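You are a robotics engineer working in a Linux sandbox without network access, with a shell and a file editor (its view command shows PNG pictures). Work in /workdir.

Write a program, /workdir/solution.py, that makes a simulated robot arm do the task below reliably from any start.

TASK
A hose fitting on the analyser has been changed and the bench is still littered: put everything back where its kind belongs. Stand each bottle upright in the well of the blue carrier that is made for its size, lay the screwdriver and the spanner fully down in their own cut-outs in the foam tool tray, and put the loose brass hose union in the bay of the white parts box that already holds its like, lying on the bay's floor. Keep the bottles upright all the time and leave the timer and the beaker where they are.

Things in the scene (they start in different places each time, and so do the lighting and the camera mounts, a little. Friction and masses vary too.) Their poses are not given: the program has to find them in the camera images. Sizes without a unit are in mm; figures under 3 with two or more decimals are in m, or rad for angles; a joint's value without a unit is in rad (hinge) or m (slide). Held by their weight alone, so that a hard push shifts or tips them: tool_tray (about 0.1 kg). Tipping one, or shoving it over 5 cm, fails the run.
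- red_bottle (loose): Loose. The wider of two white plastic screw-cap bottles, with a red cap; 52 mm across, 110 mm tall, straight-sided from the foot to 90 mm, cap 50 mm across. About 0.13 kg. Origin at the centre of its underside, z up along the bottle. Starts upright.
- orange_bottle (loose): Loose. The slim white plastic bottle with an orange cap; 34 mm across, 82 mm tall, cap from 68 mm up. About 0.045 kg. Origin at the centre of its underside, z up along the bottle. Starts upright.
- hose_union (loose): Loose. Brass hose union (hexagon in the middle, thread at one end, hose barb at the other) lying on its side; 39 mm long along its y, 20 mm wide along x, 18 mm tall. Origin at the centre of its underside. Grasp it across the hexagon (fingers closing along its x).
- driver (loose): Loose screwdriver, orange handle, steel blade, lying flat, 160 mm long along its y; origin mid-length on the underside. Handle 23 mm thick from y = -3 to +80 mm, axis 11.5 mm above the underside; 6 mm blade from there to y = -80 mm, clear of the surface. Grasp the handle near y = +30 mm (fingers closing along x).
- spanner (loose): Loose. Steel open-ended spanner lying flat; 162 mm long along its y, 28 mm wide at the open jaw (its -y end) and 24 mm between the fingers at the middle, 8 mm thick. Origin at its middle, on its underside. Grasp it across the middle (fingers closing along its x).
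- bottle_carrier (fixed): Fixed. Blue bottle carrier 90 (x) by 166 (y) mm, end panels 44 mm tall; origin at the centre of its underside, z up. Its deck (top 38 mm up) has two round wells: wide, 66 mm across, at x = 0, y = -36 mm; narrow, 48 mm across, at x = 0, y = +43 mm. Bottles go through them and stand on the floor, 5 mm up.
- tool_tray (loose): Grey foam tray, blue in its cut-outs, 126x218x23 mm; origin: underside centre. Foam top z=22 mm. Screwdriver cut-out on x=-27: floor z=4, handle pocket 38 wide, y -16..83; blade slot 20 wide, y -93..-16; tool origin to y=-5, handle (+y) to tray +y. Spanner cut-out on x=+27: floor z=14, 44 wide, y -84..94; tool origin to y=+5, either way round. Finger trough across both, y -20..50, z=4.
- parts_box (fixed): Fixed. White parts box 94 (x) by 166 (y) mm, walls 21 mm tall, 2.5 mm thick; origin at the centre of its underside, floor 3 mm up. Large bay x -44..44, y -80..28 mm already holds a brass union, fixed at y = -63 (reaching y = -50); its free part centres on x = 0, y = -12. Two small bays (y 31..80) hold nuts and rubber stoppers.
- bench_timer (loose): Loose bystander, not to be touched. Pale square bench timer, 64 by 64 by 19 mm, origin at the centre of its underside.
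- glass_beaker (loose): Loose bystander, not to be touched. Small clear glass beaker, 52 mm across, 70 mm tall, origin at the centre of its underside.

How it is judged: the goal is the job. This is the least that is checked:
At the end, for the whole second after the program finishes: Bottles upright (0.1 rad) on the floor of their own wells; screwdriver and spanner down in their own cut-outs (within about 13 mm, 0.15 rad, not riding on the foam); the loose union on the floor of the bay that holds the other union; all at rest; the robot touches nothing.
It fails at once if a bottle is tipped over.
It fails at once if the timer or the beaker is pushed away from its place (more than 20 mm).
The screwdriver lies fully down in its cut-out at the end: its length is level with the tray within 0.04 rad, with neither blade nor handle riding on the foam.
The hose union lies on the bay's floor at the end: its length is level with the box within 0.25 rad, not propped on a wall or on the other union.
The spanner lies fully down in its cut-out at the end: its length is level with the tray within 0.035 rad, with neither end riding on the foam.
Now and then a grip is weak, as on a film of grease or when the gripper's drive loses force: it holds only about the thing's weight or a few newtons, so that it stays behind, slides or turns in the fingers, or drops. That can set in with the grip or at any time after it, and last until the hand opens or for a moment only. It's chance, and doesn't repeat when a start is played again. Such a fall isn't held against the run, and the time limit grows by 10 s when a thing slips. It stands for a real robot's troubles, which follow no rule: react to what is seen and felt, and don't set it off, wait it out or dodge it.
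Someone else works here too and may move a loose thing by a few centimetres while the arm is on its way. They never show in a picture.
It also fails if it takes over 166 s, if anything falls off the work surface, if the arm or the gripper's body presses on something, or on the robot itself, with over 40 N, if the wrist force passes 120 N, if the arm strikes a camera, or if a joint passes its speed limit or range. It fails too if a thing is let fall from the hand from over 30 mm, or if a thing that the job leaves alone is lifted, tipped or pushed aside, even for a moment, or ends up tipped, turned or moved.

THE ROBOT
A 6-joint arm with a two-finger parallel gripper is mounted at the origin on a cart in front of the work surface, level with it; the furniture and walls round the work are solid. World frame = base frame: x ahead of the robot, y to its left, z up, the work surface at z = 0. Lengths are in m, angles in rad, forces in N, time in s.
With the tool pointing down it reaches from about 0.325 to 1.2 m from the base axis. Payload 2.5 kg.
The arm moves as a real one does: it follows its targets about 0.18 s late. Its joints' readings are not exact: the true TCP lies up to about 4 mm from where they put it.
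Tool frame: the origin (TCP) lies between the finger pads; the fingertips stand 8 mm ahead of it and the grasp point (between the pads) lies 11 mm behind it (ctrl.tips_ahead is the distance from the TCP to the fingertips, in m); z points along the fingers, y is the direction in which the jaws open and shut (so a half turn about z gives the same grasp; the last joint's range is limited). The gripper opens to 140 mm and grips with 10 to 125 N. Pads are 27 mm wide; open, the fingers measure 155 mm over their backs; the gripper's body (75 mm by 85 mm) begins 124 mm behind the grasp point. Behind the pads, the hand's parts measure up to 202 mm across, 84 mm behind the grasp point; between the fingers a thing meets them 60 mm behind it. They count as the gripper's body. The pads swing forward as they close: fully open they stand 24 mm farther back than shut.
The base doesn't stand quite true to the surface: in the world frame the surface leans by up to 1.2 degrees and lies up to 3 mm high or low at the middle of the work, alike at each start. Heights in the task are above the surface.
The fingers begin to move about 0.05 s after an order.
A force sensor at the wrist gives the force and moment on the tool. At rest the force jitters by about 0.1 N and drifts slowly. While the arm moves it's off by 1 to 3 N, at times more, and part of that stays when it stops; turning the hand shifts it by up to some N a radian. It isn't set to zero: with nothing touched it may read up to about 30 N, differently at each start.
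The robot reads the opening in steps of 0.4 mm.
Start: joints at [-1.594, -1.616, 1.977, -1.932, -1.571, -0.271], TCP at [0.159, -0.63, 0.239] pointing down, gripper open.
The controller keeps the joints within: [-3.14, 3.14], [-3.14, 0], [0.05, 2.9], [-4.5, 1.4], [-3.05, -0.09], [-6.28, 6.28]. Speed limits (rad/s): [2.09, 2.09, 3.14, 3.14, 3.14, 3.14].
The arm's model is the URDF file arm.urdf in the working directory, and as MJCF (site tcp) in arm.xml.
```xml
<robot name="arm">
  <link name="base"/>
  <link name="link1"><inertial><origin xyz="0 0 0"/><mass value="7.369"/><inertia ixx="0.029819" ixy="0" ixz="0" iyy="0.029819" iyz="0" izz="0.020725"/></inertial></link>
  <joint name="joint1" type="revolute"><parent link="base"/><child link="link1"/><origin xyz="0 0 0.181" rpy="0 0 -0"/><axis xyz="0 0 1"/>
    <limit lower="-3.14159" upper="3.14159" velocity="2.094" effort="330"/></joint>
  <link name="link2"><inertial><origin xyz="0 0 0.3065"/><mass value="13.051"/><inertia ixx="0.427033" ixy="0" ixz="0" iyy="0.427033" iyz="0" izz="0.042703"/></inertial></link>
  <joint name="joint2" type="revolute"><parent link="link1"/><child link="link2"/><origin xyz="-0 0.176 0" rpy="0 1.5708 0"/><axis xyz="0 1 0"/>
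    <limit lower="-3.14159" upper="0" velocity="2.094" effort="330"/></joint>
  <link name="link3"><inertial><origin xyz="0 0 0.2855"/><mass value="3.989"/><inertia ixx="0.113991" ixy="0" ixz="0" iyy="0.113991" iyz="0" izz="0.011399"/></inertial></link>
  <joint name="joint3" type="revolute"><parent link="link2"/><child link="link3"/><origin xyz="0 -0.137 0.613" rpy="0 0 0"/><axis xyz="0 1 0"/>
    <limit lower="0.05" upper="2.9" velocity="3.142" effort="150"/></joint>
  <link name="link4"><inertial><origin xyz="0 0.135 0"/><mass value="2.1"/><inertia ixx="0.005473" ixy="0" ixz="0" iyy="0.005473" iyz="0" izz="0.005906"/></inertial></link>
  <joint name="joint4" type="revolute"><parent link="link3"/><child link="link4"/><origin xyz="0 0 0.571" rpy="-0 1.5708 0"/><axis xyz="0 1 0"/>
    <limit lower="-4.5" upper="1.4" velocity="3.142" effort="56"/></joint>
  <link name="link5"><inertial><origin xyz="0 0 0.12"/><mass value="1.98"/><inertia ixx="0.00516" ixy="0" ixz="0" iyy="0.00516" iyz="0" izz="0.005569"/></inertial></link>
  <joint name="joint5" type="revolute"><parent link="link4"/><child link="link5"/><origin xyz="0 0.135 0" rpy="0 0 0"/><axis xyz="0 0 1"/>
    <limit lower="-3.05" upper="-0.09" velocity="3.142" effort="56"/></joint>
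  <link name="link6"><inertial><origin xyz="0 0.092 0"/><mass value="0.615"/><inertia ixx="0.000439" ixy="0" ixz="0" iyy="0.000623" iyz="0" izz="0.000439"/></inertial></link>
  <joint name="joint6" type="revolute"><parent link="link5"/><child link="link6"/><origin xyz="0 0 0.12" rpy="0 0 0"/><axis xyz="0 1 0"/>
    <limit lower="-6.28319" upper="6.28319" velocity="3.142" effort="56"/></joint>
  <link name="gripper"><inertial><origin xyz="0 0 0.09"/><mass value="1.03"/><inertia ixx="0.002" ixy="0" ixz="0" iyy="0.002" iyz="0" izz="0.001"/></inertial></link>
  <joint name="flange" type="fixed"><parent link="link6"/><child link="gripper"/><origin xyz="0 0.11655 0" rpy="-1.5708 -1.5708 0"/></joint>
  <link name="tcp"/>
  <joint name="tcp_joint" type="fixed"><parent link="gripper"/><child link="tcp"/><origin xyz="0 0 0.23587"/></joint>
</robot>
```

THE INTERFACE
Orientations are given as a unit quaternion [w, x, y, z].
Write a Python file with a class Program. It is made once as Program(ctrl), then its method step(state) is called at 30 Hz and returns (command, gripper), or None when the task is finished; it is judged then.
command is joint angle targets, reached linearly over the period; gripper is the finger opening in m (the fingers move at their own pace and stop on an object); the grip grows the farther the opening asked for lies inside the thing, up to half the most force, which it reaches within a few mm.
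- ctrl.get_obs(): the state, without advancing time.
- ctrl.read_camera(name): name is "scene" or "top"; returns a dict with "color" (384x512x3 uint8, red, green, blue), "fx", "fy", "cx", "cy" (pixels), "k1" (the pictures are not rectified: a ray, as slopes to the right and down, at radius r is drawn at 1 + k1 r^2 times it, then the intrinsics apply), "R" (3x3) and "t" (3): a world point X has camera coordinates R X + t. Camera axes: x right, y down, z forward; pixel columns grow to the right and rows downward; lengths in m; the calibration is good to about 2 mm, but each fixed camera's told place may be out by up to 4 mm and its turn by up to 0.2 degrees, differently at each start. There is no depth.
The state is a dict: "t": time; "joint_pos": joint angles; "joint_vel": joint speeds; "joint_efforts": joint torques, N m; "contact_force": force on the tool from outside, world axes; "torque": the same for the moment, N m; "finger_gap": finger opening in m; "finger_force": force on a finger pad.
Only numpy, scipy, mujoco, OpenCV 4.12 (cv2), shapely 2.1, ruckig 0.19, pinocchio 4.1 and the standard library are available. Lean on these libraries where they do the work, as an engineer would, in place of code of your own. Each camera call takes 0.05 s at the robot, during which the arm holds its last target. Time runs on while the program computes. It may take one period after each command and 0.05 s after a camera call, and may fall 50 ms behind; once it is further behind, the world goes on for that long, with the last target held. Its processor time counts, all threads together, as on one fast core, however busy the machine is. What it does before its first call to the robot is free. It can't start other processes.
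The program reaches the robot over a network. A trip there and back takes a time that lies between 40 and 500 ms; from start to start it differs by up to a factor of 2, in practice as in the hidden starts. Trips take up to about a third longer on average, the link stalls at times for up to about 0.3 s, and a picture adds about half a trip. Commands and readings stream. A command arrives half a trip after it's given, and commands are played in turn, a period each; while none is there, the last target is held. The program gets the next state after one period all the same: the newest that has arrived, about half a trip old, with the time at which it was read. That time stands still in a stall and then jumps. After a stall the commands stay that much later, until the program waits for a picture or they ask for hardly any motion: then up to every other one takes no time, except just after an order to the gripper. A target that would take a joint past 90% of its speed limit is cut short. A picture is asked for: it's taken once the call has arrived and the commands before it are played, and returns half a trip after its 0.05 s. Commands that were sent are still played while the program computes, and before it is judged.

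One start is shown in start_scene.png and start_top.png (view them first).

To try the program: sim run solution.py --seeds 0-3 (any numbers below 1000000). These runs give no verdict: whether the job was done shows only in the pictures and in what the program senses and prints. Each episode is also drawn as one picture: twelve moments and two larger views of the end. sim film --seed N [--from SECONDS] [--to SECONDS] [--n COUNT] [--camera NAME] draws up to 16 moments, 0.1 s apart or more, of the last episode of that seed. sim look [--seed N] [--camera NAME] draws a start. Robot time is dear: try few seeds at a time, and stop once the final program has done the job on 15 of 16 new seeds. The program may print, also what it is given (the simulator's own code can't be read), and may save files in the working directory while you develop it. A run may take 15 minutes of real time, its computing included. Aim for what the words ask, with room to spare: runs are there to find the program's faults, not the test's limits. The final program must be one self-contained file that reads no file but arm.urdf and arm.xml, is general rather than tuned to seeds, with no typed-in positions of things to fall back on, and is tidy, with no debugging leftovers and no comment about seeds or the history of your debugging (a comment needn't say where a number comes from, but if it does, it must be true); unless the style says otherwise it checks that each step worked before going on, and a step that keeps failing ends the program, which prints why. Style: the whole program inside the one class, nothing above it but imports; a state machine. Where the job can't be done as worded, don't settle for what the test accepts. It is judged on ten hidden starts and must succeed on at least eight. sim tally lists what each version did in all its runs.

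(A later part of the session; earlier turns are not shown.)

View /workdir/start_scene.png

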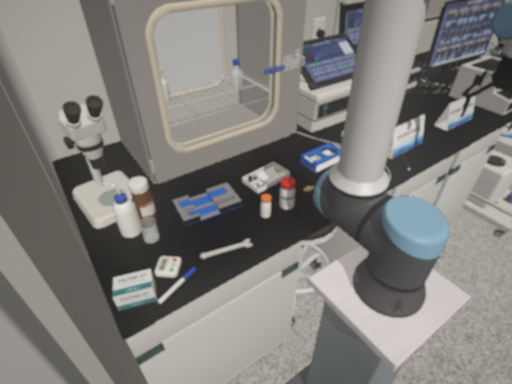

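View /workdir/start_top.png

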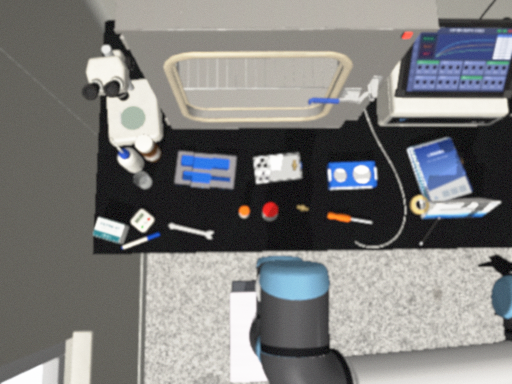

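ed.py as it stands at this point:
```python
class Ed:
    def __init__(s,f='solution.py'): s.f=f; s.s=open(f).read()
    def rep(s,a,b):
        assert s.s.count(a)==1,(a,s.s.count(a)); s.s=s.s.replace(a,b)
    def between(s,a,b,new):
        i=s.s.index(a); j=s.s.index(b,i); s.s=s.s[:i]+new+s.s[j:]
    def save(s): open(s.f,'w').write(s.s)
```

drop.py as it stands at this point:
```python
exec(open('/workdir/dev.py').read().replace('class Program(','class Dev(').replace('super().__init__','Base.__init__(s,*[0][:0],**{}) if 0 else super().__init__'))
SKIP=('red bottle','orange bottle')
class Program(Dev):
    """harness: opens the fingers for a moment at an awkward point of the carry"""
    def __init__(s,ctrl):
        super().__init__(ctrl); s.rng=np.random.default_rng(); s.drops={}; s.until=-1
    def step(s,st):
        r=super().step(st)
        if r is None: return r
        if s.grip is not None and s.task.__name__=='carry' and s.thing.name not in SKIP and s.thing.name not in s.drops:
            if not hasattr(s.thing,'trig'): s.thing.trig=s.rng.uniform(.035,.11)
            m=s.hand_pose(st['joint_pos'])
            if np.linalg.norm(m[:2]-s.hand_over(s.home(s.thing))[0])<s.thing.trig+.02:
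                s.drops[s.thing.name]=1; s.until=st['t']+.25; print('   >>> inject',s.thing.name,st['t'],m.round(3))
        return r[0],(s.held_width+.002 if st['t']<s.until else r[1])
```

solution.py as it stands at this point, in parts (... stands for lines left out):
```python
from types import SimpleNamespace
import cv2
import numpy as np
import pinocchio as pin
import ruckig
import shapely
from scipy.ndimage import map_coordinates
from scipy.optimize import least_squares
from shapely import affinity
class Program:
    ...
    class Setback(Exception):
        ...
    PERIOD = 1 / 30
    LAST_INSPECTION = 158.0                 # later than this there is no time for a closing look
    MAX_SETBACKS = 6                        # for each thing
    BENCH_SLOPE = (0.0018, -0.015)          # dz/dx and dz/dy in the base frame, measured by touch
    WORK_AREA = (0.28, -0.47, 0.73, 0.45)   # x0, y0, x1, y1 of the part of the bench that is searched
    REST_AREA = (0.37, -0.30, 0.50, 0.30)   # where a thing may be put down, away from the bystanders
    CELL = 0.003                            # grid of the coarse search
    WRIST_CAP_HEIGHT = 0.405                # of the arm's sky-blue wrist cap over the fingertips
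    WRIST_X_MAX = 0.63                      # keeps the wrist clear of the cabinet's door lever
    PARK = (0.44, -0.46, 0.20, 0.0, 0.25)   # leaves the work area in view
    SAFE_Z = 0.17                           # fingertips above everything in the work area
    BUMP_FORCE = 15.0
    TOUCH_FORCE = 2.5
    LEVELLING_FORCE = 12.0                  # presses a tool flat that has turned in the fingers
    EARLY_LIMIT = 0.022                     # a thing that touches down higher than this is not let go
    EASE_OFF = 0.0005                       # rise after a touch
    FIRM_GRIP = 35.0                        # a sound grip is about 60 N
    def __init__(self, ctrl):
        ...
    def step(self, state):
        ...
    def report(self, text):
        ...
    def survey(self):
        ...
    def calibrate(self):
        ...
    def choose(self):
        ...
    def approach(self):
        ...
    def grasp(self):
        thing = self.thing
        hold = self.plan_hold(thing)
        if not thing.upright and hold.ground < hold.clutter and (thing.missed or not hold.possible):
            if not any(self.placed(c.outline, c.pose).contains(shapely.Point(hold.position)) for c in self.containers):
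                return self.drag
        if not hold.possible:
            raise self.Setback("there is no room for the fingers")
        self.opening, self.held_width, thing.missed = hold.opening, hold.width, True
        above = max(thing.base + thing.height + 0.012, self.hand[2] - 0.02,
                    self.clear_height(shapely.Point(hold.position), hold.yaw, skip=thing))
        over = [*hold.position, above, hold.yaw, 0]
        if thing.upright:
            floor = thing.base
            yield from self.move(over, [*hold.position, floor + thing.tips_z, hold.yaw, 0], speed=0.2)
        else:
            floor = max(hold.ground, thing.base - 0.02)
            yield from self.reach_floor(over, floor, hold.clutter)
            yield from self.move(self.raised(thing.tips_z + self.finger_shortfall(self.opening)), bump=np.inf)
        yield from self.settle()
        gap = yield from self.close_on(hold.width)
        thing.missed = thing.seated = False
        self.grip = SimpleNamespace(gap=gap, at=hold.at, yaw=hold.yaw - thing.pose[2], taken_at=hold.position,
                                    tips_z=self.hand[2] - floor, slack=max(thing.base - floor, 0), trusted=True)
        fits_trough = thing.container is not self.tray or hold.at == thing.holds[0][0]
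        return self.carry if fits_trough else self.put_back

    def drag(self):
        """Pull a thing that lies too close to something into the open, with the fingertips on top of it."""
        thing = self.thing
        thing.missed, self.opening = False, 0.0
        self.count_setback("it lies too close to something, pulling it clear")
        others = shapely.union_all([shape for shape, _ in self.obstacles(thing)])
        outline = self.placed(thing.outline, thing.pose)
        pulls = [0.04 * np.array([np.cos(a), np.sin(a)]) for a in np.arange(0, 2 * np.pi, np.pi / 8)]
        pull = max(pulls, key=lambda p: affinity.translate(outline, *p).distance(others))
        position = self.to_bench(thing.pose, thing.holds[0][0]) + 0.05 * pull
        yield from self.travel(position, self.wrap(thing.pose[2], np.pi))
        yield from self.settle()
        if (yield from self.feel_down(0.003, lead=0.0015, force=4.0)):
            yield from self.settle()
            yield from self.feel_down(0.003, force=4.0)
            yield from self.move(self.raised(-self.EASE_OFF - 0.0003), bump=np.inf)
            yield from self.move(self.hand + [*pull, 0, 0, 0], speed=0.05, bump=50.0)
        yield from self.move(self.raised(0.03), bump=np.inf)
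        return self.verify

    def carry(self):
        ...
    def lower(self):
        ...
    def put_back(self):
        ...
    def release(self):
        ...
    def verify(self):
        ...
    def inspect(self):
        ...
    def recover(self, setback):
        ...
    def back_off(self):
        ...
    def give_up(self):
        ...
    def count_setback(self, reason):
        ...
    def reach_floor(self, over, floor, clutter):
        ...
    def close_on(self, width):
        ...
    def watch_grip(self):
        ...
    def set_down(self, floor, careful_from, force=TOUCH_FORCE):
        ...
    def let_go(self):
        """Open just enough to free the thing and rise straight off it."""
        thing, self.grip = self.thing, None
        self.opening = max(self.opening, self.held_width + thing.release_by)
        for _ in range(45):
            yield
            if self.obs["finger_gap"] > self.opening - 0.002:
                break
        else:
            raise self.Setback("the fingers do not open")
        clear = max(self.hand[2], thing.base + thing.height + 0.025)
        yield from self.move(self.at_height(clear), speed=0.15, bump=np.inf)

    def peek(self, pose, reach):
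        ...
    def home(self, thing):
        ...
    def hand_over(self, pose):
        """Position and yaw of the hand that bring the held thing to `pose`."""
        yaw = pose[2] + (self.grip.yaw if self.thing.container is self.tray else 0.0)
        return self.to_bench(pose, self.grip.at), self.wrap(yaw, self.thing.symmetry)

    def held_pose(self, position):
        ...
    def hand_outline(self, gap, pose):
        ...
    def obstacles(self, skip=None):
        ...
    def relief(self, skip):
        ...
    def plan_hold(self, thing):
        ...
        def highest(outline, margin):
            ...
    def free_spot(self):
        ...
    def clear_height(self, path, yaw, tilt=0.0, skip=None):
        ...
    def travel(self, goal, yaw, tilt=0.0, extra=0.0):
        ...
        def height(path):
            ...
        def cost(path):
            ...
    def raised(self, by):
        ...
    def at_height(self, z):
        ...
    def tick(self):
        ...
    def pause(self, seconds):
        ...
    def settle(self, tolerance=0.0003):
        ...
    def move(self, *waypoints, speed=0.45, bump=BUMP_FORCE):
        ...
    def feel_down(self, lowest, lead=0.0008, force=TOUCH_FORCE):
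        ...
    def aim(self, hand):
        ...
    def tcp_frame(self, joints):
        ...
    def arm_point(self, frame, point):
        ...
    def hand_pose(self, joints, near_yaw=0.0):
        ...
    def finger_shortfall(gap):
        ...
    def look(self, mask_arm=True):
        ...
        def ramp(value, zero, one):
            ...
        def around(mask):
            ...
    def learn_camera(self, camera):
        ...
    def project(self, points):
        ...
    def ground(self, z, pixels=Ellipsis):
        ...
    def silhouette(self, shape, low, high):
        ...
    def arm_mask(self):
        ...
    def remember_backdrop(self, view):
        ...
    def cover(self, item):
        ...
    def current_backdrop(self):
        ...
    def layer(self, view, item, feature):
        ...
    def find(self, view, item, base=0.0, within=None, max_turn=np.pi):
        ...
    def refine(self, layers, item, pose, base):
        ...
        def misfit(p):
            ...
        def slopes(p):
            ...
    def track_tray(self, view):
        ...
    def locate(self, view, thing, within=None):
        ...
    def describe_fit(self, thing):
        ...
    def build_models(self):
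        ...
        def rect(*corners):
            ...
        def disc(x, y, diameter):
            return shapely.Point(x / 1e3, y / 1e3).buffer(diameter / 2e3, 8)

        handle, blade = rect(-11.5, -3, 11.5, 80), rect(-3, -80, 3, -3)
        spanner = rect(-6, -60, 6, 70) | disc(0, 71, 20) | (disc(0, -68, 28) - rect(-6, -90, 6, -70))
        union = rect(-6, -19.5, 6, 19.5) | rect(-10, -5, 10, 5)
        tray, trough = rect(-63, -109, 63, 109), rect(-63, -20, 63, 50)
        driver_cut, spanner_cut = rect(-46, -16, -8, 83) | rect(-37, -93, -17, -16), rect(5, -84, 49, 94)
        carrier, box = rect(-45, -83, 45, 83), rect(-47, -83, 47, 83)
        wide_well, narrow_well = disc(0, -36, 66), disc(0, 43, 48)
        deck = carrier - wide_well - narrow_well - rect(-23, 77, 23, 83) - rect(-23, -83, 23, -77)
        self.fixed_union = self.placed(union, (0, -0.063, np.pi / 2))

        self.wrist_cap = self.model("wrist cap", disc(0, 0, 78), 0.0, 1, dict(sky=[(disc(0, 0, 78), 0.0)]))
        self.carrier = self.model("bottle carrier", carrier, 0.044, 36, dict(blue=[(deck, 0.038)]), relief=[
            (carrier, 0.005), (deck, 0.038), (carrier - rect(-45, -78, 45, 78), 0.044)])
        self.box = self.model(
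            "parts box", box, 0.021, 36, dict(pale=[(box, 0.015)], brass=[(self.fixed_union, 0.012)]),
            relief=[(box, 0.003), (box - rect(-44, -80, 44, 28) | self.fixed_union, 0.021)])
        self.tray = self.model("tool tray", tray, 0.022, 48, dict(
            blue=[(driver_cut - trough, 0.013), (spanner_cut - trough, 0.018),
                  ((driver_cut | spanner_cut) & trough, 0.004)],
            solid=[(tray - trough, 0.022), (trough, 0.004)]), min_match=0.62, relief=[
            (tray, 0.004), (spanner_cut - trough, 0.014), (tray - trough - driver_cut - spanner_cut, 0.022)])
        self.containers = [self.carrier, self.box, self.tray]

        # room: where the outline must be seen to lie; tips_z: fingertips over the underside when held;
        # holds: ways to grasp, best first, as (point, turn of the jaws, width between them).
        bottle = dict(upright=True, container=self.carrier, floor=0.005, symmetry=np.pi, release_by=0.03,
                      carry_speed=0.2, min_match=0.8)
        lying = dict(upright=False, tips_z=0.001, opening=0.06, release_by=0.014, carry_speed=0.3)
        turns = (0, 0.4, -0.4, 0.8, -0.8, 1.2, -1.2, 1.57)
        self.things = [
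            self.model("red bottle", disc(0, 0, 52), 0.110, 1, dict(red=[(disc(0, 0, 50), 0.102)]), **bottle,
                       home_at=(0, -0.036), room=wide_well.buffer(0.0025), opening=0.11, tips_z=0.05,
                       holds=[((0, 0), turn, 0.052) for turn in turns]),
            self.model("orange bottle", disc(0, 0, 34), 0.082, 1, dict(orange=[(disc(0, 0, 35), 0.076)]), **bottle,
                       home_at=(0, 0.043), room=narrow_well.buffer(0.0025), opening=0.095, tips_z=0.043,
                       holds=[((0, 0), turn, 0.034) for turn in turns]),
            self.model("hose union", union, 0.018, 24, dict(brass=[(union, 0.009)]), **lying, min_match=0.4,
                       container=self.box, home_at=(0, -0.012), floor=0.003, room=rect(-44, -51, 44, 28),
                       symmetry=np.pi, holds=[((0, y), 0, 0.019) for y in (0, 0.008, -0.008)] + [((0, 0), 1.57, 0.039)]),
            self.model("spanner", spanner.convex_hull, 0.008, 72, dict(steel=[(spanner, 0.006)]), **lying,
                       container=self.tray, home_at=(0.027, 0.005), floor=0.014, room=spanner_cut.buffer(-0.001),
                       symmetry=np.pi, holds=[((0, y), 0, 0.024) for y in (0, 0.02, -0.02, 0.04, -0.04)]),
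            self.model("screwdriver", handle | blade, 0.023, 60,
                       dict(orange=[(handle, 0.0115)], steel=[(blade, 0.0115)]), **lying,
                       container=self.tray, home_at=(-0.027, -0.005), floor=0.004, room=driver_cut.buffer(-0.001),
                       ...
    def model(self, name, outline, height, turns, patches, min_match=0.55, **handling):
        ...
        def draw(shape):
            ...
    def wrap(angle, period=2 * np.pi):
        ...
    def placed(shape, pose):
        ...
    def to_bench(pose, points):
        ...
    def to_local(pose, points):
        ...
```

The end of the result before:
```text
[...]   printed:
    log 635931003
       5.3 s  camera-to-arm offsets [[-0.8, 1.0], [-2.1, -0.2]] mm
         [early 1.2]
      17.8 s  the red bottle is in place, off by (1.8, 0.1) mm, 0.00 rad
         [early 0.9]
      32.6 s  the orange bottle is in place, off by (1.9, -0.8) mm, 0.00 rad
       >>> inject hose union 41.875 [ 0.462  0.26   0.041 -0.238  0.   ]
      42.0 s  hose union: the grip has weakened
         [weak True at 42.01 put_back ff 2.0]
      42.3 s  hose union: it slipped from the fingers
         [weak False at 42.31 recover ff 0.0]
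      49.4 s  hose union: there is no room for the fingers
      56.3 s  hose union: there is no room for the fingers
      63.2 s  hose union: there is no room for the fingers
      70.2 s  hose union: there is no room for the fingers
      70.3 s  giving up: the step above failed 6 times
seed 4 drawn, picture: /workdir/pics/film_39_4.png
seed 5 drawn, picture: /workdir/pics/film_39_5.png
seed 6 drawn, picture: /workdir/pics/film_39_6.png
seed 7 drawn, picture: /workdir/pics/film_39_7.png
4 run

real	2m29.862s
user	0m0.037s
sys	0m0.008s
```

```bash
cd /workdir; python3 an.py 635931003 | tail -4 | cut -c1-600; python3 - <<'E'
import cv2,numpy as np
ims=[cv2.resize(cv2.imread(f'pics/film_39_{s}.png')[830:960,170:490],None,fx=3,fy=3,interpolation=cv2.INTER_CUBIC) for s in (4,5,6,7)]
cv2.imwrite('b.png',np.vstack([np.hstack(ims[:2]),np.hstack(ims[2:])]))
E
python3 an.py 546747839 | cut -c1-170| sed -n 30,62p; python3 an.py 666618525 | cut -c1-170| sed -n 34,56p;
```

View /workdir/b.png

```text
60.1 inspect tool tray [0.5909 0.0199 0.0977] [0.94 1.   1.   1.94 1.21]; red bottle [ 0.5848 -0.3032 -0.4052] [0.99 1.   1.   2.81]; orange bottle [ 0.5925 -0.2231 -0.2469] [0.99 1.   1.   1.77]; hose union [ 0.5232  0.2677 -0.1432] [0.96 1.   1.   1.33]; spanner [ 0.3852  0.3101 -0.1829] [0.96 1.   1.   4.7 ]; screwdriver [ 0.3877 -0.2914  0.0068] [0.95 0.99 1.   1.12 3.75]
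63.2 approach hose union [ 0.5231  0.2678 -0.1493] [0.96 1.   1.   1.46]
67.1 inspect tool tray [0.5909 0.0199 0.0975] [0.94 1.   1.   1.94 1.21]; red bottle [ 0.5848 -0.3032  0.1641] [0.99 1.   1.   2.79]; orange bottle [ 0.5924 -0.223  -0.0634] [0.99 1.   1.   1.79]; hose union [ 0.5232  0.2678 -0.144 ] [0.95 1.   1.   1.31]; spanner [ 0.3852  0.3101 -0.1827] [0.96 1.   1.   4.7 ]; screwdriver [ 0.3877 -0.2914  0.007 ] [0.95 0.99 1.   1.11 3.74]
70.2 approach hose union [ 0.5231  0.2677 -0.1396] [0.96 1.   1.   1.49]
  52.4 ('inspect', 'screwdriver') dF 3.8 ff 0.0..0.0 gap 37.1 end [ 0.4399 -0.4598  0.1999 -0.0003  0.2496] zmax 0.200 ez 0.7 cpu 0.00
  54.5 ('choose', 'screwdriver') dF 0.0 ff 0.0..0.0 gap 37.1 end [ 0.44   -0.4599  0.1999 -0.0002  0.2498] zmax 0.200 ez 0.7 cpu 0.61
  55.1 ('approach', 'screwdriver') dF 2.9 ff 0.0..0.0 gap 60.1 end [ 0.3805 -0.3768  0.0428 -0.0001  0.2615] zmax 0.200 ez 0.7 cpu 0.01
  56.3 ('grasp', 'screwdriver') dF 29.4 ff 0.0..60.9 gap 18.9 end [ 0.3851 -0.2422  0.0018 -0.1703 -0.0006] zmax 0.042 ez 0.7 cpu 0.16
  60.4 ('carry', 'screwdriver') dF 10.2 ff 45.3..61.0 gap 20.0 end [ 0.4735  0.0215  0.0621 -0.0992 -0.    ] zmax 0.062 ez 0.7 cpu 0.09
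  63.2 ('put_back', 'screwdriver') dF 2.3 ff 0.0..0.0 gap 17.1 end [ 0.5349  0.0216  0.0619 -0.0992  0.    ] zmax 0.062 ez 0.7 cpu 0.01
  63.5 ('recover', 'screwdriver') dF 1.7 ff 0.0..0.0 gap 11.1 end [ 0.5315  0.0247  0.0615 -0.0991  0.    ] zmax 0.062 ez 0.7 cpu 0.00
  63.9 ('back_off', 'screwdriver') dF 0.3 ff 0.0..0.0 gap 34.9 end [ 0.5312  0.0248  0.0615 -0.0991 -0.    ] zmax 0.062 ez 0.7 cpu 0.00
  64.1 ('inspect', 'screwdriver') dF 5.5 ff 0.0..0.0 gap 37.1 end [ 0.4401 -0.4596  0.1999 -0.0002  0.2497] zmax 0.200 ez 0.7 cpu 0.00
  66.7 ('choose', 'screwdriver') dF 0.0 ff 0.0..0.0 gap 37.1 end [ 0.4401 -0.4597  0.1999 -0.0002  0.2499] zmax 0.200 ez 0.7 cpu 0.66
  67.4 ('approach', 'screwdriver') dF 2.6 ff 0.0..0.0 gap 60.1 end [ 0.4764 -0.1362  0.043   0.0002  0.4163] zmax 0.200 ez 0.7 cpu 0.00
  68.9 ('grasp', 'screwdriver') dF 20.2 ff 0.0..61.0 gap 18.9 end [ 0.4818  0.0026  0.0018 -0.1316 -0.0002] zmax 0.042 ez 0.7 cpu 0.17
  76.6 ('carry', 'screwdriver') dF 0.0 ff 61.0..61.0 gap 18.9 end [ 0.4817  0.0026  0.0018 -0.1316 -0.0002] zmax 0.002 ez 0.7 cpu 0.01
  76.7 ('put_back', 'screwdriver') dF 13.1 ff 0.1..61.8 gap 16.0 end [ 0.47   -0.      0.0148 -0.1316 -0.0001] zmax 0.051 ez 0.7 cpu 0.02
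  81.4 ('release', 'screwdriver') dF 20.8 ff 0.0..66.7 gap 37.1 end [ 0.4701 -0.      0.036  -0.1316  0.    ] zmax 0.036 ez 0.7 cpu 0.00
  82.2 ('verify', 'screwdriver') dF 3.2 ff 0.0..0.0 gap 37.1 end [ 0.4661 -0.1338  0.041  -0.0016  0.4128] zmax 0.048 ez 0.7 cpu 0.01
  83.5 ('choose', 'screwdriver') dF 0.0 ff 0.0..0.0 gap 37.1 end [ 0.4661 -0.1341  0.041  -0.0011  0.414 ] zmax 0.041 ez 0.7 cpu 0.16
  83.7 ('approach', 'screwdriver') dF 0.2 ff 0.0..0.0 gap 44.9 end [ 0.4661 -0.1347  0.041  -0.      0.4164] zmax 0.041 ez 0.7 cpu 0.01
  83.9 ('grasp', 'screwdriver') dF 20.5 ff 0.0..61.0 gap 18.9 end [ 0.4713 -0.0004  0.0018 -0.137  -0.0003] zmax 0.041 ez 0.7 cpu 0.17
  88.0 ('carry', 'screwdriver') dF 9.5 ff 60.9..61.0 gap 18.9 end [ 0.5484  0.0215  0.062  -0.0992  0.    ] zmax 0.062 ez 0.7 cpu 0.08
  90.3 ('lower', 'screwdriver') dF 2.7 ff 61.0..61.0 gap 18.9 end [ 0.5671  0.0219  0.006  -0.0992  0.    ] zmax 0.062 ez 0.7 cpu 0.00
  94.0 ('release', 'screwdriver') dF 5.1 ff 0.0..61.7 gap 37.1 end [ 0.5673  0.0218  0.0383 -0.0991 -0.    ] zmax 0.038 ez 0.7 cpu 0.00
  94.8 ('verify', 'screwdriver') dF 3.4 ff 0.0..0.0 gap 37.1 end [ 0.5642 -0.1123  0.0449 -0.0011  0.4277] zmax 0.052 ez 0.7 cpu 0.01
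  96.1 ('choose', 'screwdriver') dF 0.0 ff 0.0..0.0 gap 37.1 end [ 0.5642 -0.1125  0.045  -0.0008  0.4287] zmax 0.045 ez 0.7 cpu 0.18
  96.3 ('approach', 'spanner') dF 3.6 ff 0.0..0.0 gap 60.1 end [ 0.3811  0.2055  0.0313 -0.0001  0.6415] zmax 0.046 ez 0.7 cpu 0.00
  98.0 ('grasp', 'spanner') dF 19.7 ff 0.0..61.3 gap 19.7 end [0.3815 0.3122 0.0019 0.0476 0.0003] zmax 0.031 ez 0.4 cpu 0.11
 102.2 ('carry', 'spanner') dF 11.0 ff 48.0..61.3 gap 20.8 end [ 0.5879 -0.0039  0.0671 -0.0992  0.    ] zmax 0.067 ez 0.4 cpu 0.07
 105.6 ('put_back', 'spanner') dF 3.0 ff 0.0..0.0 gap 18.2 end [ 0.617  -0.0034  0.0627 -0.0991  0.0001] zmax 0.067 ez 0.4 cpu 0.01
 105.9 ('recover', 'spanner') dF 1.5 ff 0.0..0.0 gap 11.9 end [ 0.6056  0.0007  0.0664 -0.0991 -0.    ] zmax 0.066 ez 0.4 cpu 0.00
 106.4 ('back_off', 'spanner') dF 0.3 ff 0.0..0.0 gap 36.0 end [ 0.6053  0.0008  0.0665 -0.0991 -0.    ] zmax 0.066 ez 0.4 cpu 0.00
 106.6 ('inspect', 'spanner') dF 4.0 ff 0.0..0.0 gap 37.8 end [ 0.4402 -0.4597  0.1999 -0.0002  0.2497] zmax 0.200 ez 0.4 cpu 0.00
 109.1 (None, 'spanner') dF 0.0 ff 0.0..0.0 gap 37.8 end [ 0.4401 -0.4598  0.2    -0.0002  0.2498] zmax 0.200 ez 0.4 cpu 0.65
0.0 survey bottle carrier [ 0.5828  0.2648 -0.1301] [0.93 1.   1.   2.7 ]; parts box [ 0.5783 -0.2606 -0.0127] [0.92 0.99 1.   1.53 0.85]; tool tray [ 0.5915 -0.0057 -0.0
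  59.5 ('approach', 'screwdriver') dF 2.2 ff 0.0..0.0 gap 60.1 end [ 0.3918 -0.409   0.0429 -0.0001  0.246 ] zmax 0.200 ez 0.4 cpu 0.00
  60.6 ('grasp', 'screwdriver') dF 29.0 ff 0.0..60.9 gap 18.9 end [ 0.4002 -0.2747  0.0018 -0.2908 -0.0006] zmax 0.042 ez 0.7 cpu 0.18
  64.9 ('carry', 'screwdriver') dF 10.3 ff 60.9..61.0 gap 18.9 end [ 0.5175  0.3079  0.0619 -0.1381 -0.    ] zmax 0.062 ez 0.7 cpu 0.06
  69.0 ('put_back', 'screwdriver') dF 2.0 ff 0.0..0.0 gap 18.9 end [ 0.555   0.3076  0.0616 -0.1382  0.    ] zmax 0.062 ez 0.7 cpu 0.01
  69.3 ('recover', 'screwdriver') dF 1.8 ff 0.0..0.0 gap 11.1 end [ 0.5434  0.305   0.0615 -0.138   0.    ] zmax 0.062 ez 0.7 cpu 0.00
  69.7 ('back_off', 'screwdriver') dF 0.5 ff 0.0..0.0 gap 33.4 end [ 0.5428  0.3049  0.0615 -0.138  -0.    ] zmax 0.062 ez 0.7 cpu 0.00
  69.9 ('inspect', 'screwdriver') dF 4.3 ff 0.0..0.0 gap 37.1 end [ 0.4401 -0.4596  0.2    -0.0002  0.2499] zmax 0.200 ez 0.7 cpu 0.00
  73.1 ('choose', 'screwdriver') dF 0.0 ff 0.0..0.0 gap 37.1 end [ 0.44   -0.4597  0.2    -0.0001  0.2499] zmax 0.200 ez 0.7 cpu 0.63
  73.8 ('approach', 'screwdriver') dF 3.2 ff 0.0..0.0 gap 60.1 end [ 0.5606  0.1666  0.0465 -0.0004  0.6131] zmax 0.200 ez 0.7 cpu 0.01
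  76.5 ('grasp', 'screwdriver') dF 6.5 ff 0.0..61.6 gap 18.9 end [ 0.5662  0.3007  0.0061 -0.1576  0.0001] zmax 0.046 ez 0.7 cpu 0.18
  84.9 ('carry', 'screwdriver') dF 8.6 ff 61.0..61.5 gap 18.9 end [ 0.5385  0.3078  0.0621 -0.1382 -0.    ] zmax 0.062 ez 0.7 cpu 0.07
  87.7 ('lower', 'screwdriver') dF 2.6 ff 61.0..61.0 gap 18.9 end [ 0.559   0.3076  0.0063 -0.138  -0.    ] zmax 0.062 ez 0.7 cpu 0.00
  91.5 ('release', 'screwdriver') dF 5.1 ff 0.0..61.8 gap 37.1 end [ 0.5592  0.3076  0.0376 -0.138   0.    ] zmax 0.038 ez 0.7 cpu 0.00
  92.3 ('verify', 'screwdriver') dF 3.9 ff 0.0..0.0 gap 37.1 end [ 0.5549  0.1734  0.0449 -0.0011  0.6136] zmax 0.052 ez 0.7 cpu 0.01
  93.9 ('choose', 'screwdriver') dF 0.0 ff 0.0..0.0 gap 37.1 end [ 0.5549  0.1732  0.0449 -0.0008  0.6146] zmax 0.045 ez 0.7 cpu 0.18
  94.1 ('inspect', 'screwdriver') dF 3.1 ff 0.0..0.0 gap 37.1 end [ 0.4401 -0.4593  0.1999 -0.0001  0.2505] zmax 0.200 ez 0.7 cpu 0.00
  97.0 (None, 'screwdriver') dF 0.0 ff 0.0..0.0 gap 37.1 end [ 0.4401 -0.4595  0.2    -0.0001  0.2504] zmax 0.200 ez 0.7 cpu 0.62
0.0 survey bottle carrier [ 0.5584 -0.2393 -0.0685] [0.92 1.   1.   2.7 ]; parts box [ 0.579  -0.0056 -0.082 ] [0.93 0.99 1.   1.8  0.8 ]; tool tray [ 0.5823  0.2791 -0.1
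3.0 calibrate wrist cap [ 0.4693 -0.2574 -0.0473] [0.98 1.   1.   2.48]
5.3 calibrate wrist cap [ 0.47    0.2858 -0.1625] [0.99 1.   1.   2.91]
7.5 approach orange bottle [ 0.4204 -0.1104 -0.1119] [0.99 1.01 1.   0.98]
17.7 verify orange bottle [ 0.5638 -0.1977  0.0012] [0.99 1.   1.   1.03]
19.3 approach red bottle [ 0.4359  0.0103 -0.0264] [1.   1.   1.   2.84]
```

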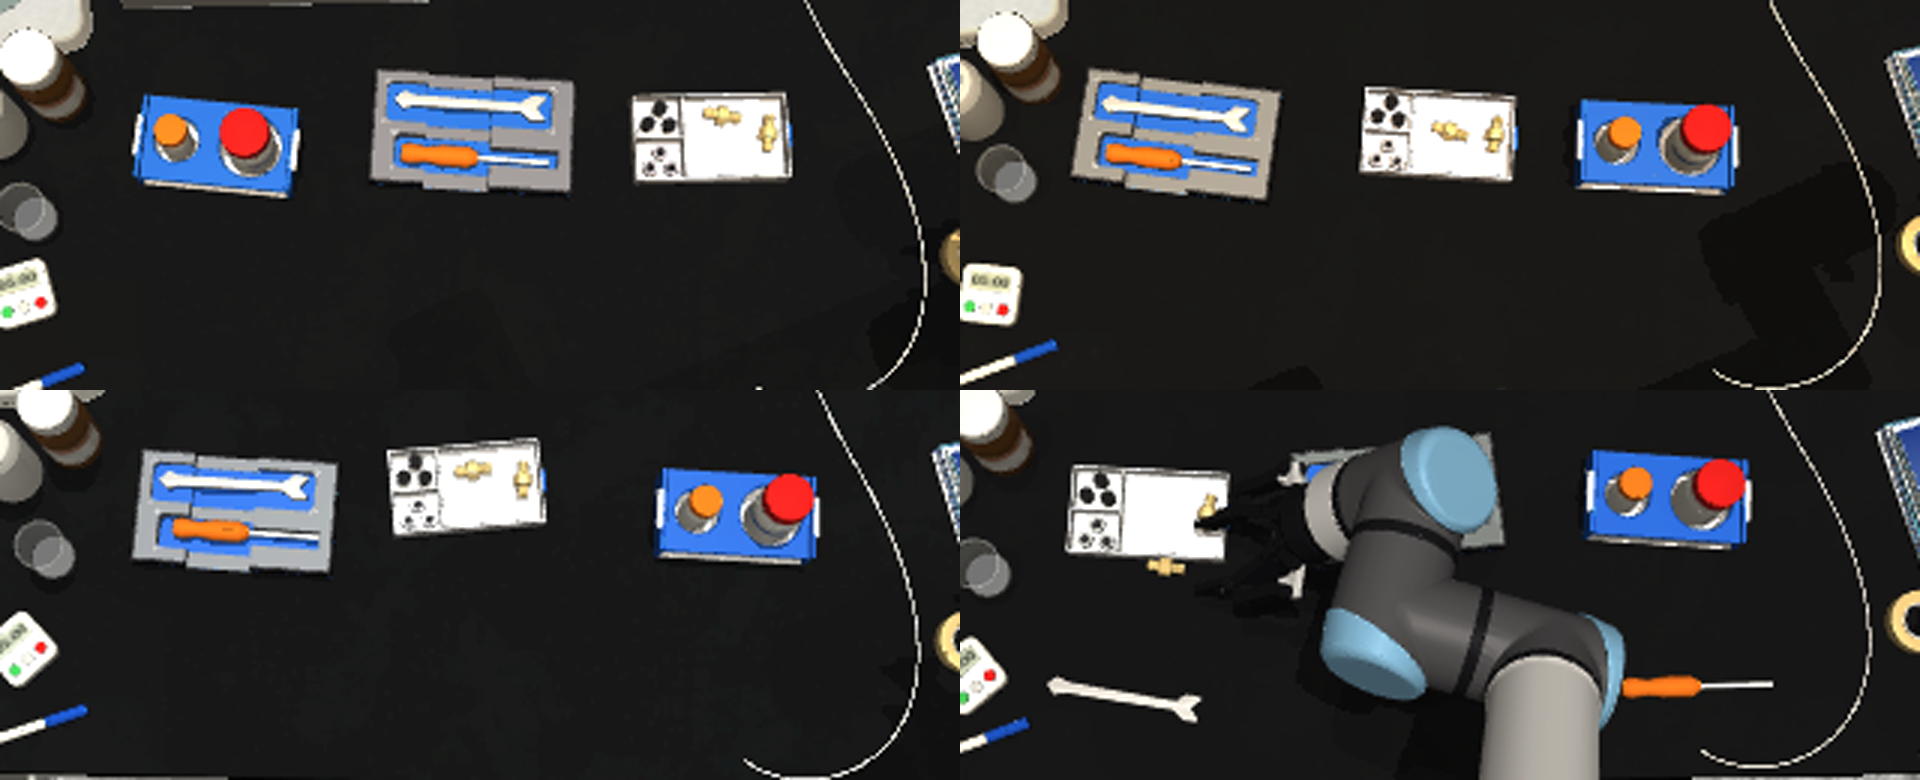

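```bash
cd /workdir; python3 - <<'E'
from ed import Ed
e=Ed()
e.between("        if not thing.upright and hold.ground","        self.opening, self.held_width",'''        if thing.upright and not hold.possible:
            raise self.Setback("there is no room for the fingers")
        on_tray = self.placed(self.tray.outline, self.tray.pose).contains(shapely.Point(hold.position))
        if not (thing.upright or on_tray) and (not hold.possible or thing.missed and hold.clutter > 0):
            return self.drag
''')
e.between("        others = shapely.union_all([shape for shape, _ in self.obstacles(thing)])\n        outline","        yield from self.travel(position, self.wrap",'''        outline = self.placed(thing.outline, thing.pose)
        others = shapely.union_all([shape for shape, top in self.relief(thing)
                                    if top > 0.005 or not shape.contains(outline)])
        pulls = [length * np.array([np.cos(angle), np.sin(angle)])
                 for length in (0.02, 0.04) for angle in np.arange(0, 2 * np.pi, np.pi / 8)]
        pull = max(pulls, key=lambda p: affinity.translate(outline, *p).distance(others))
        position = self.to_bench(thing.pose, thing.holds[0][0]) + 0.002 * pull / np.linalg.norm(pull)
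''')
e.rep("room=rect(-44, -51, 44, 28),","room=rect(-42, -49, 42, 26),")
e.rep("symmetry=np.pi, holds=[((0, y), 0, 0.019) for y in (0, 0.008, -0.008)] + [((0, 0), 1.57, 0.039)]),","symmetry=np.pi, holds=[((0, y), 0, 0.019) for y in (0, 0.008, -0.008)]\n                       + [((x, 0), 1.57, 0.039) for x in (0, 0.007, -0.007)]),")
e.rep("spanner_cut.buffer(-0.001)","spanner_cut.buffer(-0.002)");e.rep("driver_cut.buffer(-0.001)","driver_cut.buffer(-0.002)")
e.rep('''        yaw = pose[2] + (self.grip.yaw if self.thing.container is self.tray else 0.0)
        return self.to_bench(pose, self.grip.at), self.wrap(yaw, self.thing.symmetry)''','''        if self.thing.container is not self.tray:
            return pose[:2], self.wrap(pose[2], np.pi)
        return self.to_bench(pose, self.grip.at), self.wrap(pose[2] + self.grip.yaw, self.thing.symmetry)''')
e.save()
s=open('drop.py').read()
open('dropb.py','w').write(s.replace("SKIP=('red bottle','orange bottle')","SKIP=()").replace("uniform(.035,.11)","uniform(.02,.2)").replace("    def step(s,st):","    def calibrate(s):\n        r=yield from super().calibrate(); s.rest=s.things[2:]; return r\n    def choose(s):\n        if all(t.done for t in s.things[:2]):\n            yield\n            return None\n        return (yield from super().choose())\n    def step(s,st):"))
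open('dropt.py','w').write(s.replace("uniform(.035,.11)","uniform(.075,.11)+(.055 if s.thing.name=='spanner' else .01)").replace("<s.thing.trig+.02","<s.thing.trig+.02 and m[0]>.415 and abs(m[1]-s.hand_over(s.home(s.thing))[0][1])<.03"))
E
sim run dropb.py --seeds 0-5 | grep -v -E "weak (T|F)|drawn"; sim run dropt.py --seeds 7,1,2,3 | grep -v -E "weak (T|F)|early"
```

```text
seed 0: ran (18.2 s, 1.28 s of it while the program computed)
  peaks (forces smoothed over 0.04 s; joint_speed as a share of its limit): {'wrist_N': 6.28, 'joint_speed': 0.64}
  printed:
    log 835127094
       5.4 s  camera-to-arm offsets [[0.5, 1.7], [1.2, 0.3]] mm
       >>> inject orange bottle 11.3667 [ 0.484 -0.15   0.105 -0.149 -0.   ]
      11.5 s  orange bottle: the grip has weakened
      11.8 s  orange bottle: it slipped from the fingers
      14.7 s  orange bottle: cannot see the orange bottle standing upright
      15.3 s  orange bottle: cannot see the orange bottle standing upright
      16.0 s  orange bottle: cannot see the orange bottle standing upright
      16.6 s  orange bottle: cannot see the orange bottle standing upright
      16.8 s  giving up: the step above failed 6 times
seed 1: ran (36.33 s, 1.02 s of it while the program computed)
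  peaks (forces smoothed over 0.04 s; joint_speed as a share of its limit): {'wrist_N': 25.93, 'joint_speed': 0.7}
  printed:
    log 729285608
       5.3 s  camera-to-arm offsets [[-4.1, 4.9], [-4.1, 2.1]] mm
       >>> inject red bottle 9.9417 [ 0.434 -0.005  0.05   0.132 -0.   ]
      10.1 s  red bottle: the grip has weakened
         [early 3.5]
      17.5 s  red bottle: bumped into something with 17 N
         [early 2.9]
      23.6 s  the red bottle is in place, off by (3.8, 0.0) mm, 0.00 rad
       >>> inject orange bottle 29.0417 [0.491 0.092 0.105 0.132 0.   ]
      29.2 s  orange bottle: the grip has weakened
      30.0 s  orange bottle: bumped into something with 18 N
      30.2 s  orange bottle: bumped into something with 16 N
      30.8 s  orange bottle: bumped into something with 18 N
      30.9 s  orange bottle: bumped into something with 21 N
         [early 21.8]
      34.8 s  orange bottle: cannot see the orange bottle standing upright
      35.0 s  giving up: the step above failed 6 times
seed 2: ran (55.78 s, 1.48 s of it while the program computed)
  peaks (forces smoothed over 0.04 s; joint_speed as a share of its limit): {'wrist_N': 38.94, 'joint_speed': 0.7}; upsets: ['red_bottle was moved 19 mm at 4.0 s']
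  printed:
    log 739989796
       5.2 s  camera-to-arm offsets [[1.2, 3.1], [1.2, 2.2]] mm
       7.0 s  the red bottle has moved by 19 mm
       >>> inject red bottle 11.7583 [ 0.504  0.083  0.112 -0.123  0.   ]
      11.9 s  red bottle: the grip has weakened
      12.2 s  red bottle: it slipped from the fingers
         [early 1.2]
      29.2 s  the red bottle is in place, off by (-0.3, 0.1) mm, 0.00 rad
       >>> inject orange bottle 37.1833 [ 0.516  0.298  0.105 -0.123 -0.   ]
      37.3 s  orange bottle: the grip has weakened
      37.9 s  orange bottle: bumped into something with 19 N
      37.9 s  orange bottle: bumped into something with 20 N
      38.0 s  orange bottle: bumped into something with 28 N
      38.7 s  orange bottle: bumped into something with 16 N
         [early 27.3]
         [early 1.0]
      54.3 s  the orange bottle is in place, off by (0.9, 0.1) mm, 0.00 rad
seed 3: stopped at 37.88 s: the force at the wrist passed 120 N (37.88 s, 1.07 s of it while the program computed)
  peaks (forces smoothed over 0.04 s; joint_speed as a share of its limit): {'wrist_N': 120.92, 'joint_speed': 0.61}; upsets: ['red_bottle was moved 25 mm at 4.0 s']
  printed:
    log 812632408
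       5.3 s  camera-to-arm offsets [[-0.5, -1.8], [-2.0, -2.5]] mm
       >>> inject orange bottle 12.2583 [0.516 0.034 0.105 0.022 0.   ]
      12.4 s  orange bottle: the grip has weakened
      13.0 s  orange bottle: bumped into something with 17 N
      13.1 s  orange bottle: bumped into something with 23 N
      13.2 s  orange bottle: bumped into something with 29 N
      13.9 s  orange bottle: bumped into something with 15 N
         [early 26.4]
         [early 0.8]
      29.0 s  the orange bottle is in place, off by (0.2, -0.4) mm, 0.00 rad
      30.5 s  the red bottle has moved by 25 mm
       >>> inject red bottle 37.1917 [ 0.54  -0.043  0.112  0.022  0.   ]
      37.3 s  red bottle: the grip has weakened
      37.6 s  red bottle: it slipped from the fingers
seed 4: stopped at 166.01 s: out of time (166.01 s, 1.5 s of it while the program computed)
  peaks (forces smoothed over 0.04 s; joint_speed as a share of its limit): {'wrist_N': 20.29, 'joint_speed': 0.6}
  printed:
    log 453684571
       5.2 s  camera-to-arm offsets [[-7.5, 3.3], [-6.1, -0.8]] mm
       9.9 s  red bottle: the grip is only 11 N
       >>> inject red bottle 19.6667 [ 0.428  0.146  0.05  -0.13  -0.   ]
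      19.8 s  red bottle: the grip has weakened
seed 5: ran (68.61 s, 1.68 s of it while the program computed)
  peaks (forces smoothed over 0.04 s; joint_speed as a share of its limit): {'wrist_N': 27.48, 'joint_speed': 0.64}
  printed:
    log 133832046
       5.3 s  camera-to-arm offsets [[-3.7, 1.4], [-3.0, -1.8]] mm
       >>> inject orange bottle 10.1833 [ 0.421 -0.111  0.043 -0.068 -0.   ]
      10.3 s  orange bottle: the grip has weakened
         [early 3.4]
      16.1 s  orange bottle: the grip is only 4 N
         [early 0.9]
      32.0 s  the orange bottle is in place, off by (0.3, -0.5) mm, 0.00 rad
      36.6 s  red bottle: the grip has weakened
         [early -4.0]
       >>> inject red bottle 46.525 [ 0.467 -0.27   0.112 -0.069  0.   ]
      46.7 s  red bottle: the grip has weakened
         [early 26.1]
      49.1 s  red bottle: it touched down 26 mm too high
         [early 0.2]
         [early 1.1]
      67.1 s  the red bottle is in place, off by (2.2, -0.5) mm, 0.00 rad
6 run
seed 7: ran (150.85 s, 5.43 s of it while the program computed)
  peaks (forces smoothed over 0.04 s; joint_speed as a share of its limit): {'wrist_N': 23.91, 'joint_speed': 0.63}
  printed:
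    log 570350530
       5.4 s  camera-to-arm offsets [[-0.8, 1.0], [-2.1, -0.2]] mm
      17.8 s  the red bottle is in place, off by (1.8, 0.1) mm, 0.00 rad
      32.6 s  the orange bottle is in place, off by (1.7, -0.4) mm, 0.00 rad
       >>> inject hose union 41.875 [ 0.461  0.255  0.041 -0.247  0.   ]
      42.0 s  hose union: the grip has weakened
      42.3 s  hose union: it slipped from the fingers
      49.3 s  hose union: it lies too close to something, pulling it clear
      74.3 s  the hose union is in place, off by (0.7, 0.1) mm, -0.05 rad
       >>> inject screwdriver 83.5083 [ 0.426  0.042  0.06   0.098 -0.   ]
      83.6 s  screwdriver: the grip has weakened
      83.9 s  screwdriver: it slipped from the fingers
     111.9 s  the tool tray has moved by 3 mm
     119.1 s  the screwdriver is in place, off by (2.6, 1.1) mm, -0.00 rad
       >>> inject spanner 128.1583 [ 0.457  0.027  0.067  0.089 -0.   ]
     128.3 s  spanner: the grip has weakened
     128.6 s  spanner: it slipped from the fingers
     131.9 s  the tool tray has moved by 7 mm
     146.1 s  the spanner is in place, off by (2.7, -0.4) mm, 0.00 rad
     148.6 s  finished: red bottle off by (0.7, -1.1) mm, 0.00 rad; orange bottle off by (1.6, 0.1) mm, 0.00 rad; hose union off by (1.0, -0.0) mm, -0.04 rad; spanner off by (2.7, -0.4) mm, 0.00 rad; screwdriver off by (-1.5, 0.7) mm, -0.00 rad
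seed 1: ran (163.8 s, 6.82 s of it while the program computed)
  peaks (forces smoothed over 0.04 s; joint_speed as a share of its limit): {'wrist_N': 22.73, 'joint_speed': 0.7}
  printed:
    log 632563804
       5.3 s  camera-to-arm offsets [[-4.1, 4.9], [-4.1, 2.2]] mm
      17.6 s  the red bottle is in place, off by (1.5, -0.3) mm, 0.00 rad
      29.8 s  the orange bottle is in place, off by (0.5, -0.4) mm, 0.00 rad
      37.7 s  hose union: the grip is only 13 N
       >>> inject hose union 50.6083 [ 0.461  0.253  0.041 -0.383  0.   ]
      50.7 s  hose union: the grip has weakened
      51.0 s  hose union: it slipped from the fingers
      58.2 s  hose union: it lies too close to something, pulling it clear
      82.8 s  the hose union is in place, off by (-1.9, 1.2) mm, 0.04 rad
       >>> inject screwdriver 92.1083 [ 0.428 -0.257  0.061 -0.032 -0.   ]
      92.2 s  screwdriver: the grip has weakened
      92.5 s  screwdriver: it slipped from the fingers
     111.9 s  the screwdriver is in place, off by (0.2, -0.6) mm, 0.00 rad
       >>> inject spanner 122.3333 [ 0.456 -0.279  0.067 -0.032 -0.   ]
     122.5 s  spanner: the grip has weakened
     122.8 s  spanner: it slipped from the fingers
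     132.2 s  screwdriver: the fingers closed to 11 mm
     142.2 s  screwdriver: the fingers closed to 11 mm
     152.2 s  screwdriver: the fingers closed to 11 mm
     162.3 s  screwdriver: the fingers closed to 11 mm
     162.3 s  giving up: the step above failed 6 times
seed 2: ran (143.08 s, 5.38 s of it while the program computed)
  peaks (forces smoothed over 0.04 s; joint_speed as a share of its limit): {'wrist_N': 19.22, 'joint_speed': 0.7}; upsets: ['red_bottle was moved 19 mm at 4.0 s']
  printed:
    log 389997871
       5.3 s  camera-to-arm offsets [[1.2, 3.0], [1.2, 2.2]] mm
       7.0 s  the red bottle has moved by 19 mm
      18.8 s  the red bottle is in place, off by (-0.0, -0.1) mm, 0.00 rad
      33.8 s  the orange bottle is in place, off by (-0.3, -0.9) mm, 0.00 rad
       >>> inject hose union 43.1333 [ 0.441 -0.243  0.041 -0.052 -0.   ]
      43.3 s  hose union: the grip has weakened
      43.6 s  hose union: it slipped from the fingers
      61.2 s  the hose union is in place, off by (0.6, -1.7) mm, -0.03 rad
      69.0 s  screwdriver: the grip has weakened
       >>> inject screwdriver 82.3833 [ 0.474  0.04   0.062 -0.133 -0.   ]
      82.5 s  screwdriver: the grip has weakened
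      82.8 s  screwdriver: it slipped from the fingers
      86.1 s  the tool tray has moved by 6 mm
     100.2 s  the screwdriver is in place, off by (-0.2, 0.0) mm, -0.00 rad
       >>> inject spanner 108.625 [ 0.451  0.012  0.065 -0.151 -0.   ]
     108.8 s  spanner: the grip has weakened
     109.1 s  spanner: it slipped from the fingers
     114.6 s  spanner: it lies too close to something, pulling it clear
     138.5 s  the spanner is in place, off by (0.8, -0.3) mm, -0.00 rad
     141.0 s  finished: red bottle off by (-0.0, -0.1) mm, 0.00 rad; orange bottle off by (-0.2, -0.8) mm, 0.00 rad; hose union off by (0.6, -1.6) mm, -0.03 rad; spanner off by (0.8, -0.3) mm, -0.00 rad; screwdriver off by (-0.3, 0.2) mm, -0.00 rad
seed 3: ran (152.72 s, 5.6 s of it while the program computed)
  peaks (forces smoothed over 0.04 s; joint_speed as a share of its limit): {'wrist_N': 22.47, 'joint_speed': 0.61}; upsets: ['red_bottle was moved 25 mm at 4.0 s']
  printed:
    log 543171330
       5.3 s  camera-to-arm offsets [[-0.5, -1.9], [-2.0, -2.5]] mm
      18.9 s  the orange bottle is in place, off by (-0.5, -1.1) mm, 0.00 rad
      20.4 s  the red bottle has moved by 25 mm
      33.6 s  the red bottle is in place, off by (1.6, 0.2) mm, 0.00 rad
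       >>> inject hose union 43.05 [0.461 0.206 0.041 0.545 0.   ]
      43.2 s  hose union: the grip has weakened
      43.5 s  hose union: it slipped from the fingers
      54.0 s  hose union: the grip has weakened
      74.7 s  the hose union is in place, off by (-1.5, -1.3) mm, -0.03 rad
       >>> inject screwdriver 84.125 [ 0.431 -0.26   0.061 -0.1   -0.   ]
      84.5 s  screwdriver: the grip has weakened
      84.8 s  screwdriver: it slipped from the fingers
     101.9 s  the screwdriver is in place, off by (0.4, -0.2) mm, 0.00 rad
       >>> inject spanner 112.4 [ 0.43  -0.286  0.066 -0.101 -0.   ]
     112.5 s  spanner: the grip has weakened
     112.8 s  spanner: it slipped from the fingers
     117.5 s  spanner: it lies too close to something, pulling it clear
     133.9 s  spanner: the grip has weakened
     148.6 s  the spanner is in place, off by (-0.1, -1.4) mm, -0.01 rad
     150.6 s  finished: red bottle off by (1.6, 0.2) mm, 0.00 rad; orange bottle off by (-0.3, -0.5) mm, 0.00 rad; hose union off by (-1.3, -1.2) mm, -0.03 rad; spanner off by (-0.1, -1.4) mm, -0.01 rad; screwdriver off by (0.2, -0.5) mm, -0.01 rad
seed 1 drawn, picture: /workdir/pics/film_49_1.png
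seed 2 drawn, picture: /workdir/pics/film_49_2.png
seed 3 drawn, picture: /workdir/pics/film_49_3.png
seed 7 drawn, picture: /workdir/pics/film_49_7.png
4 run
```

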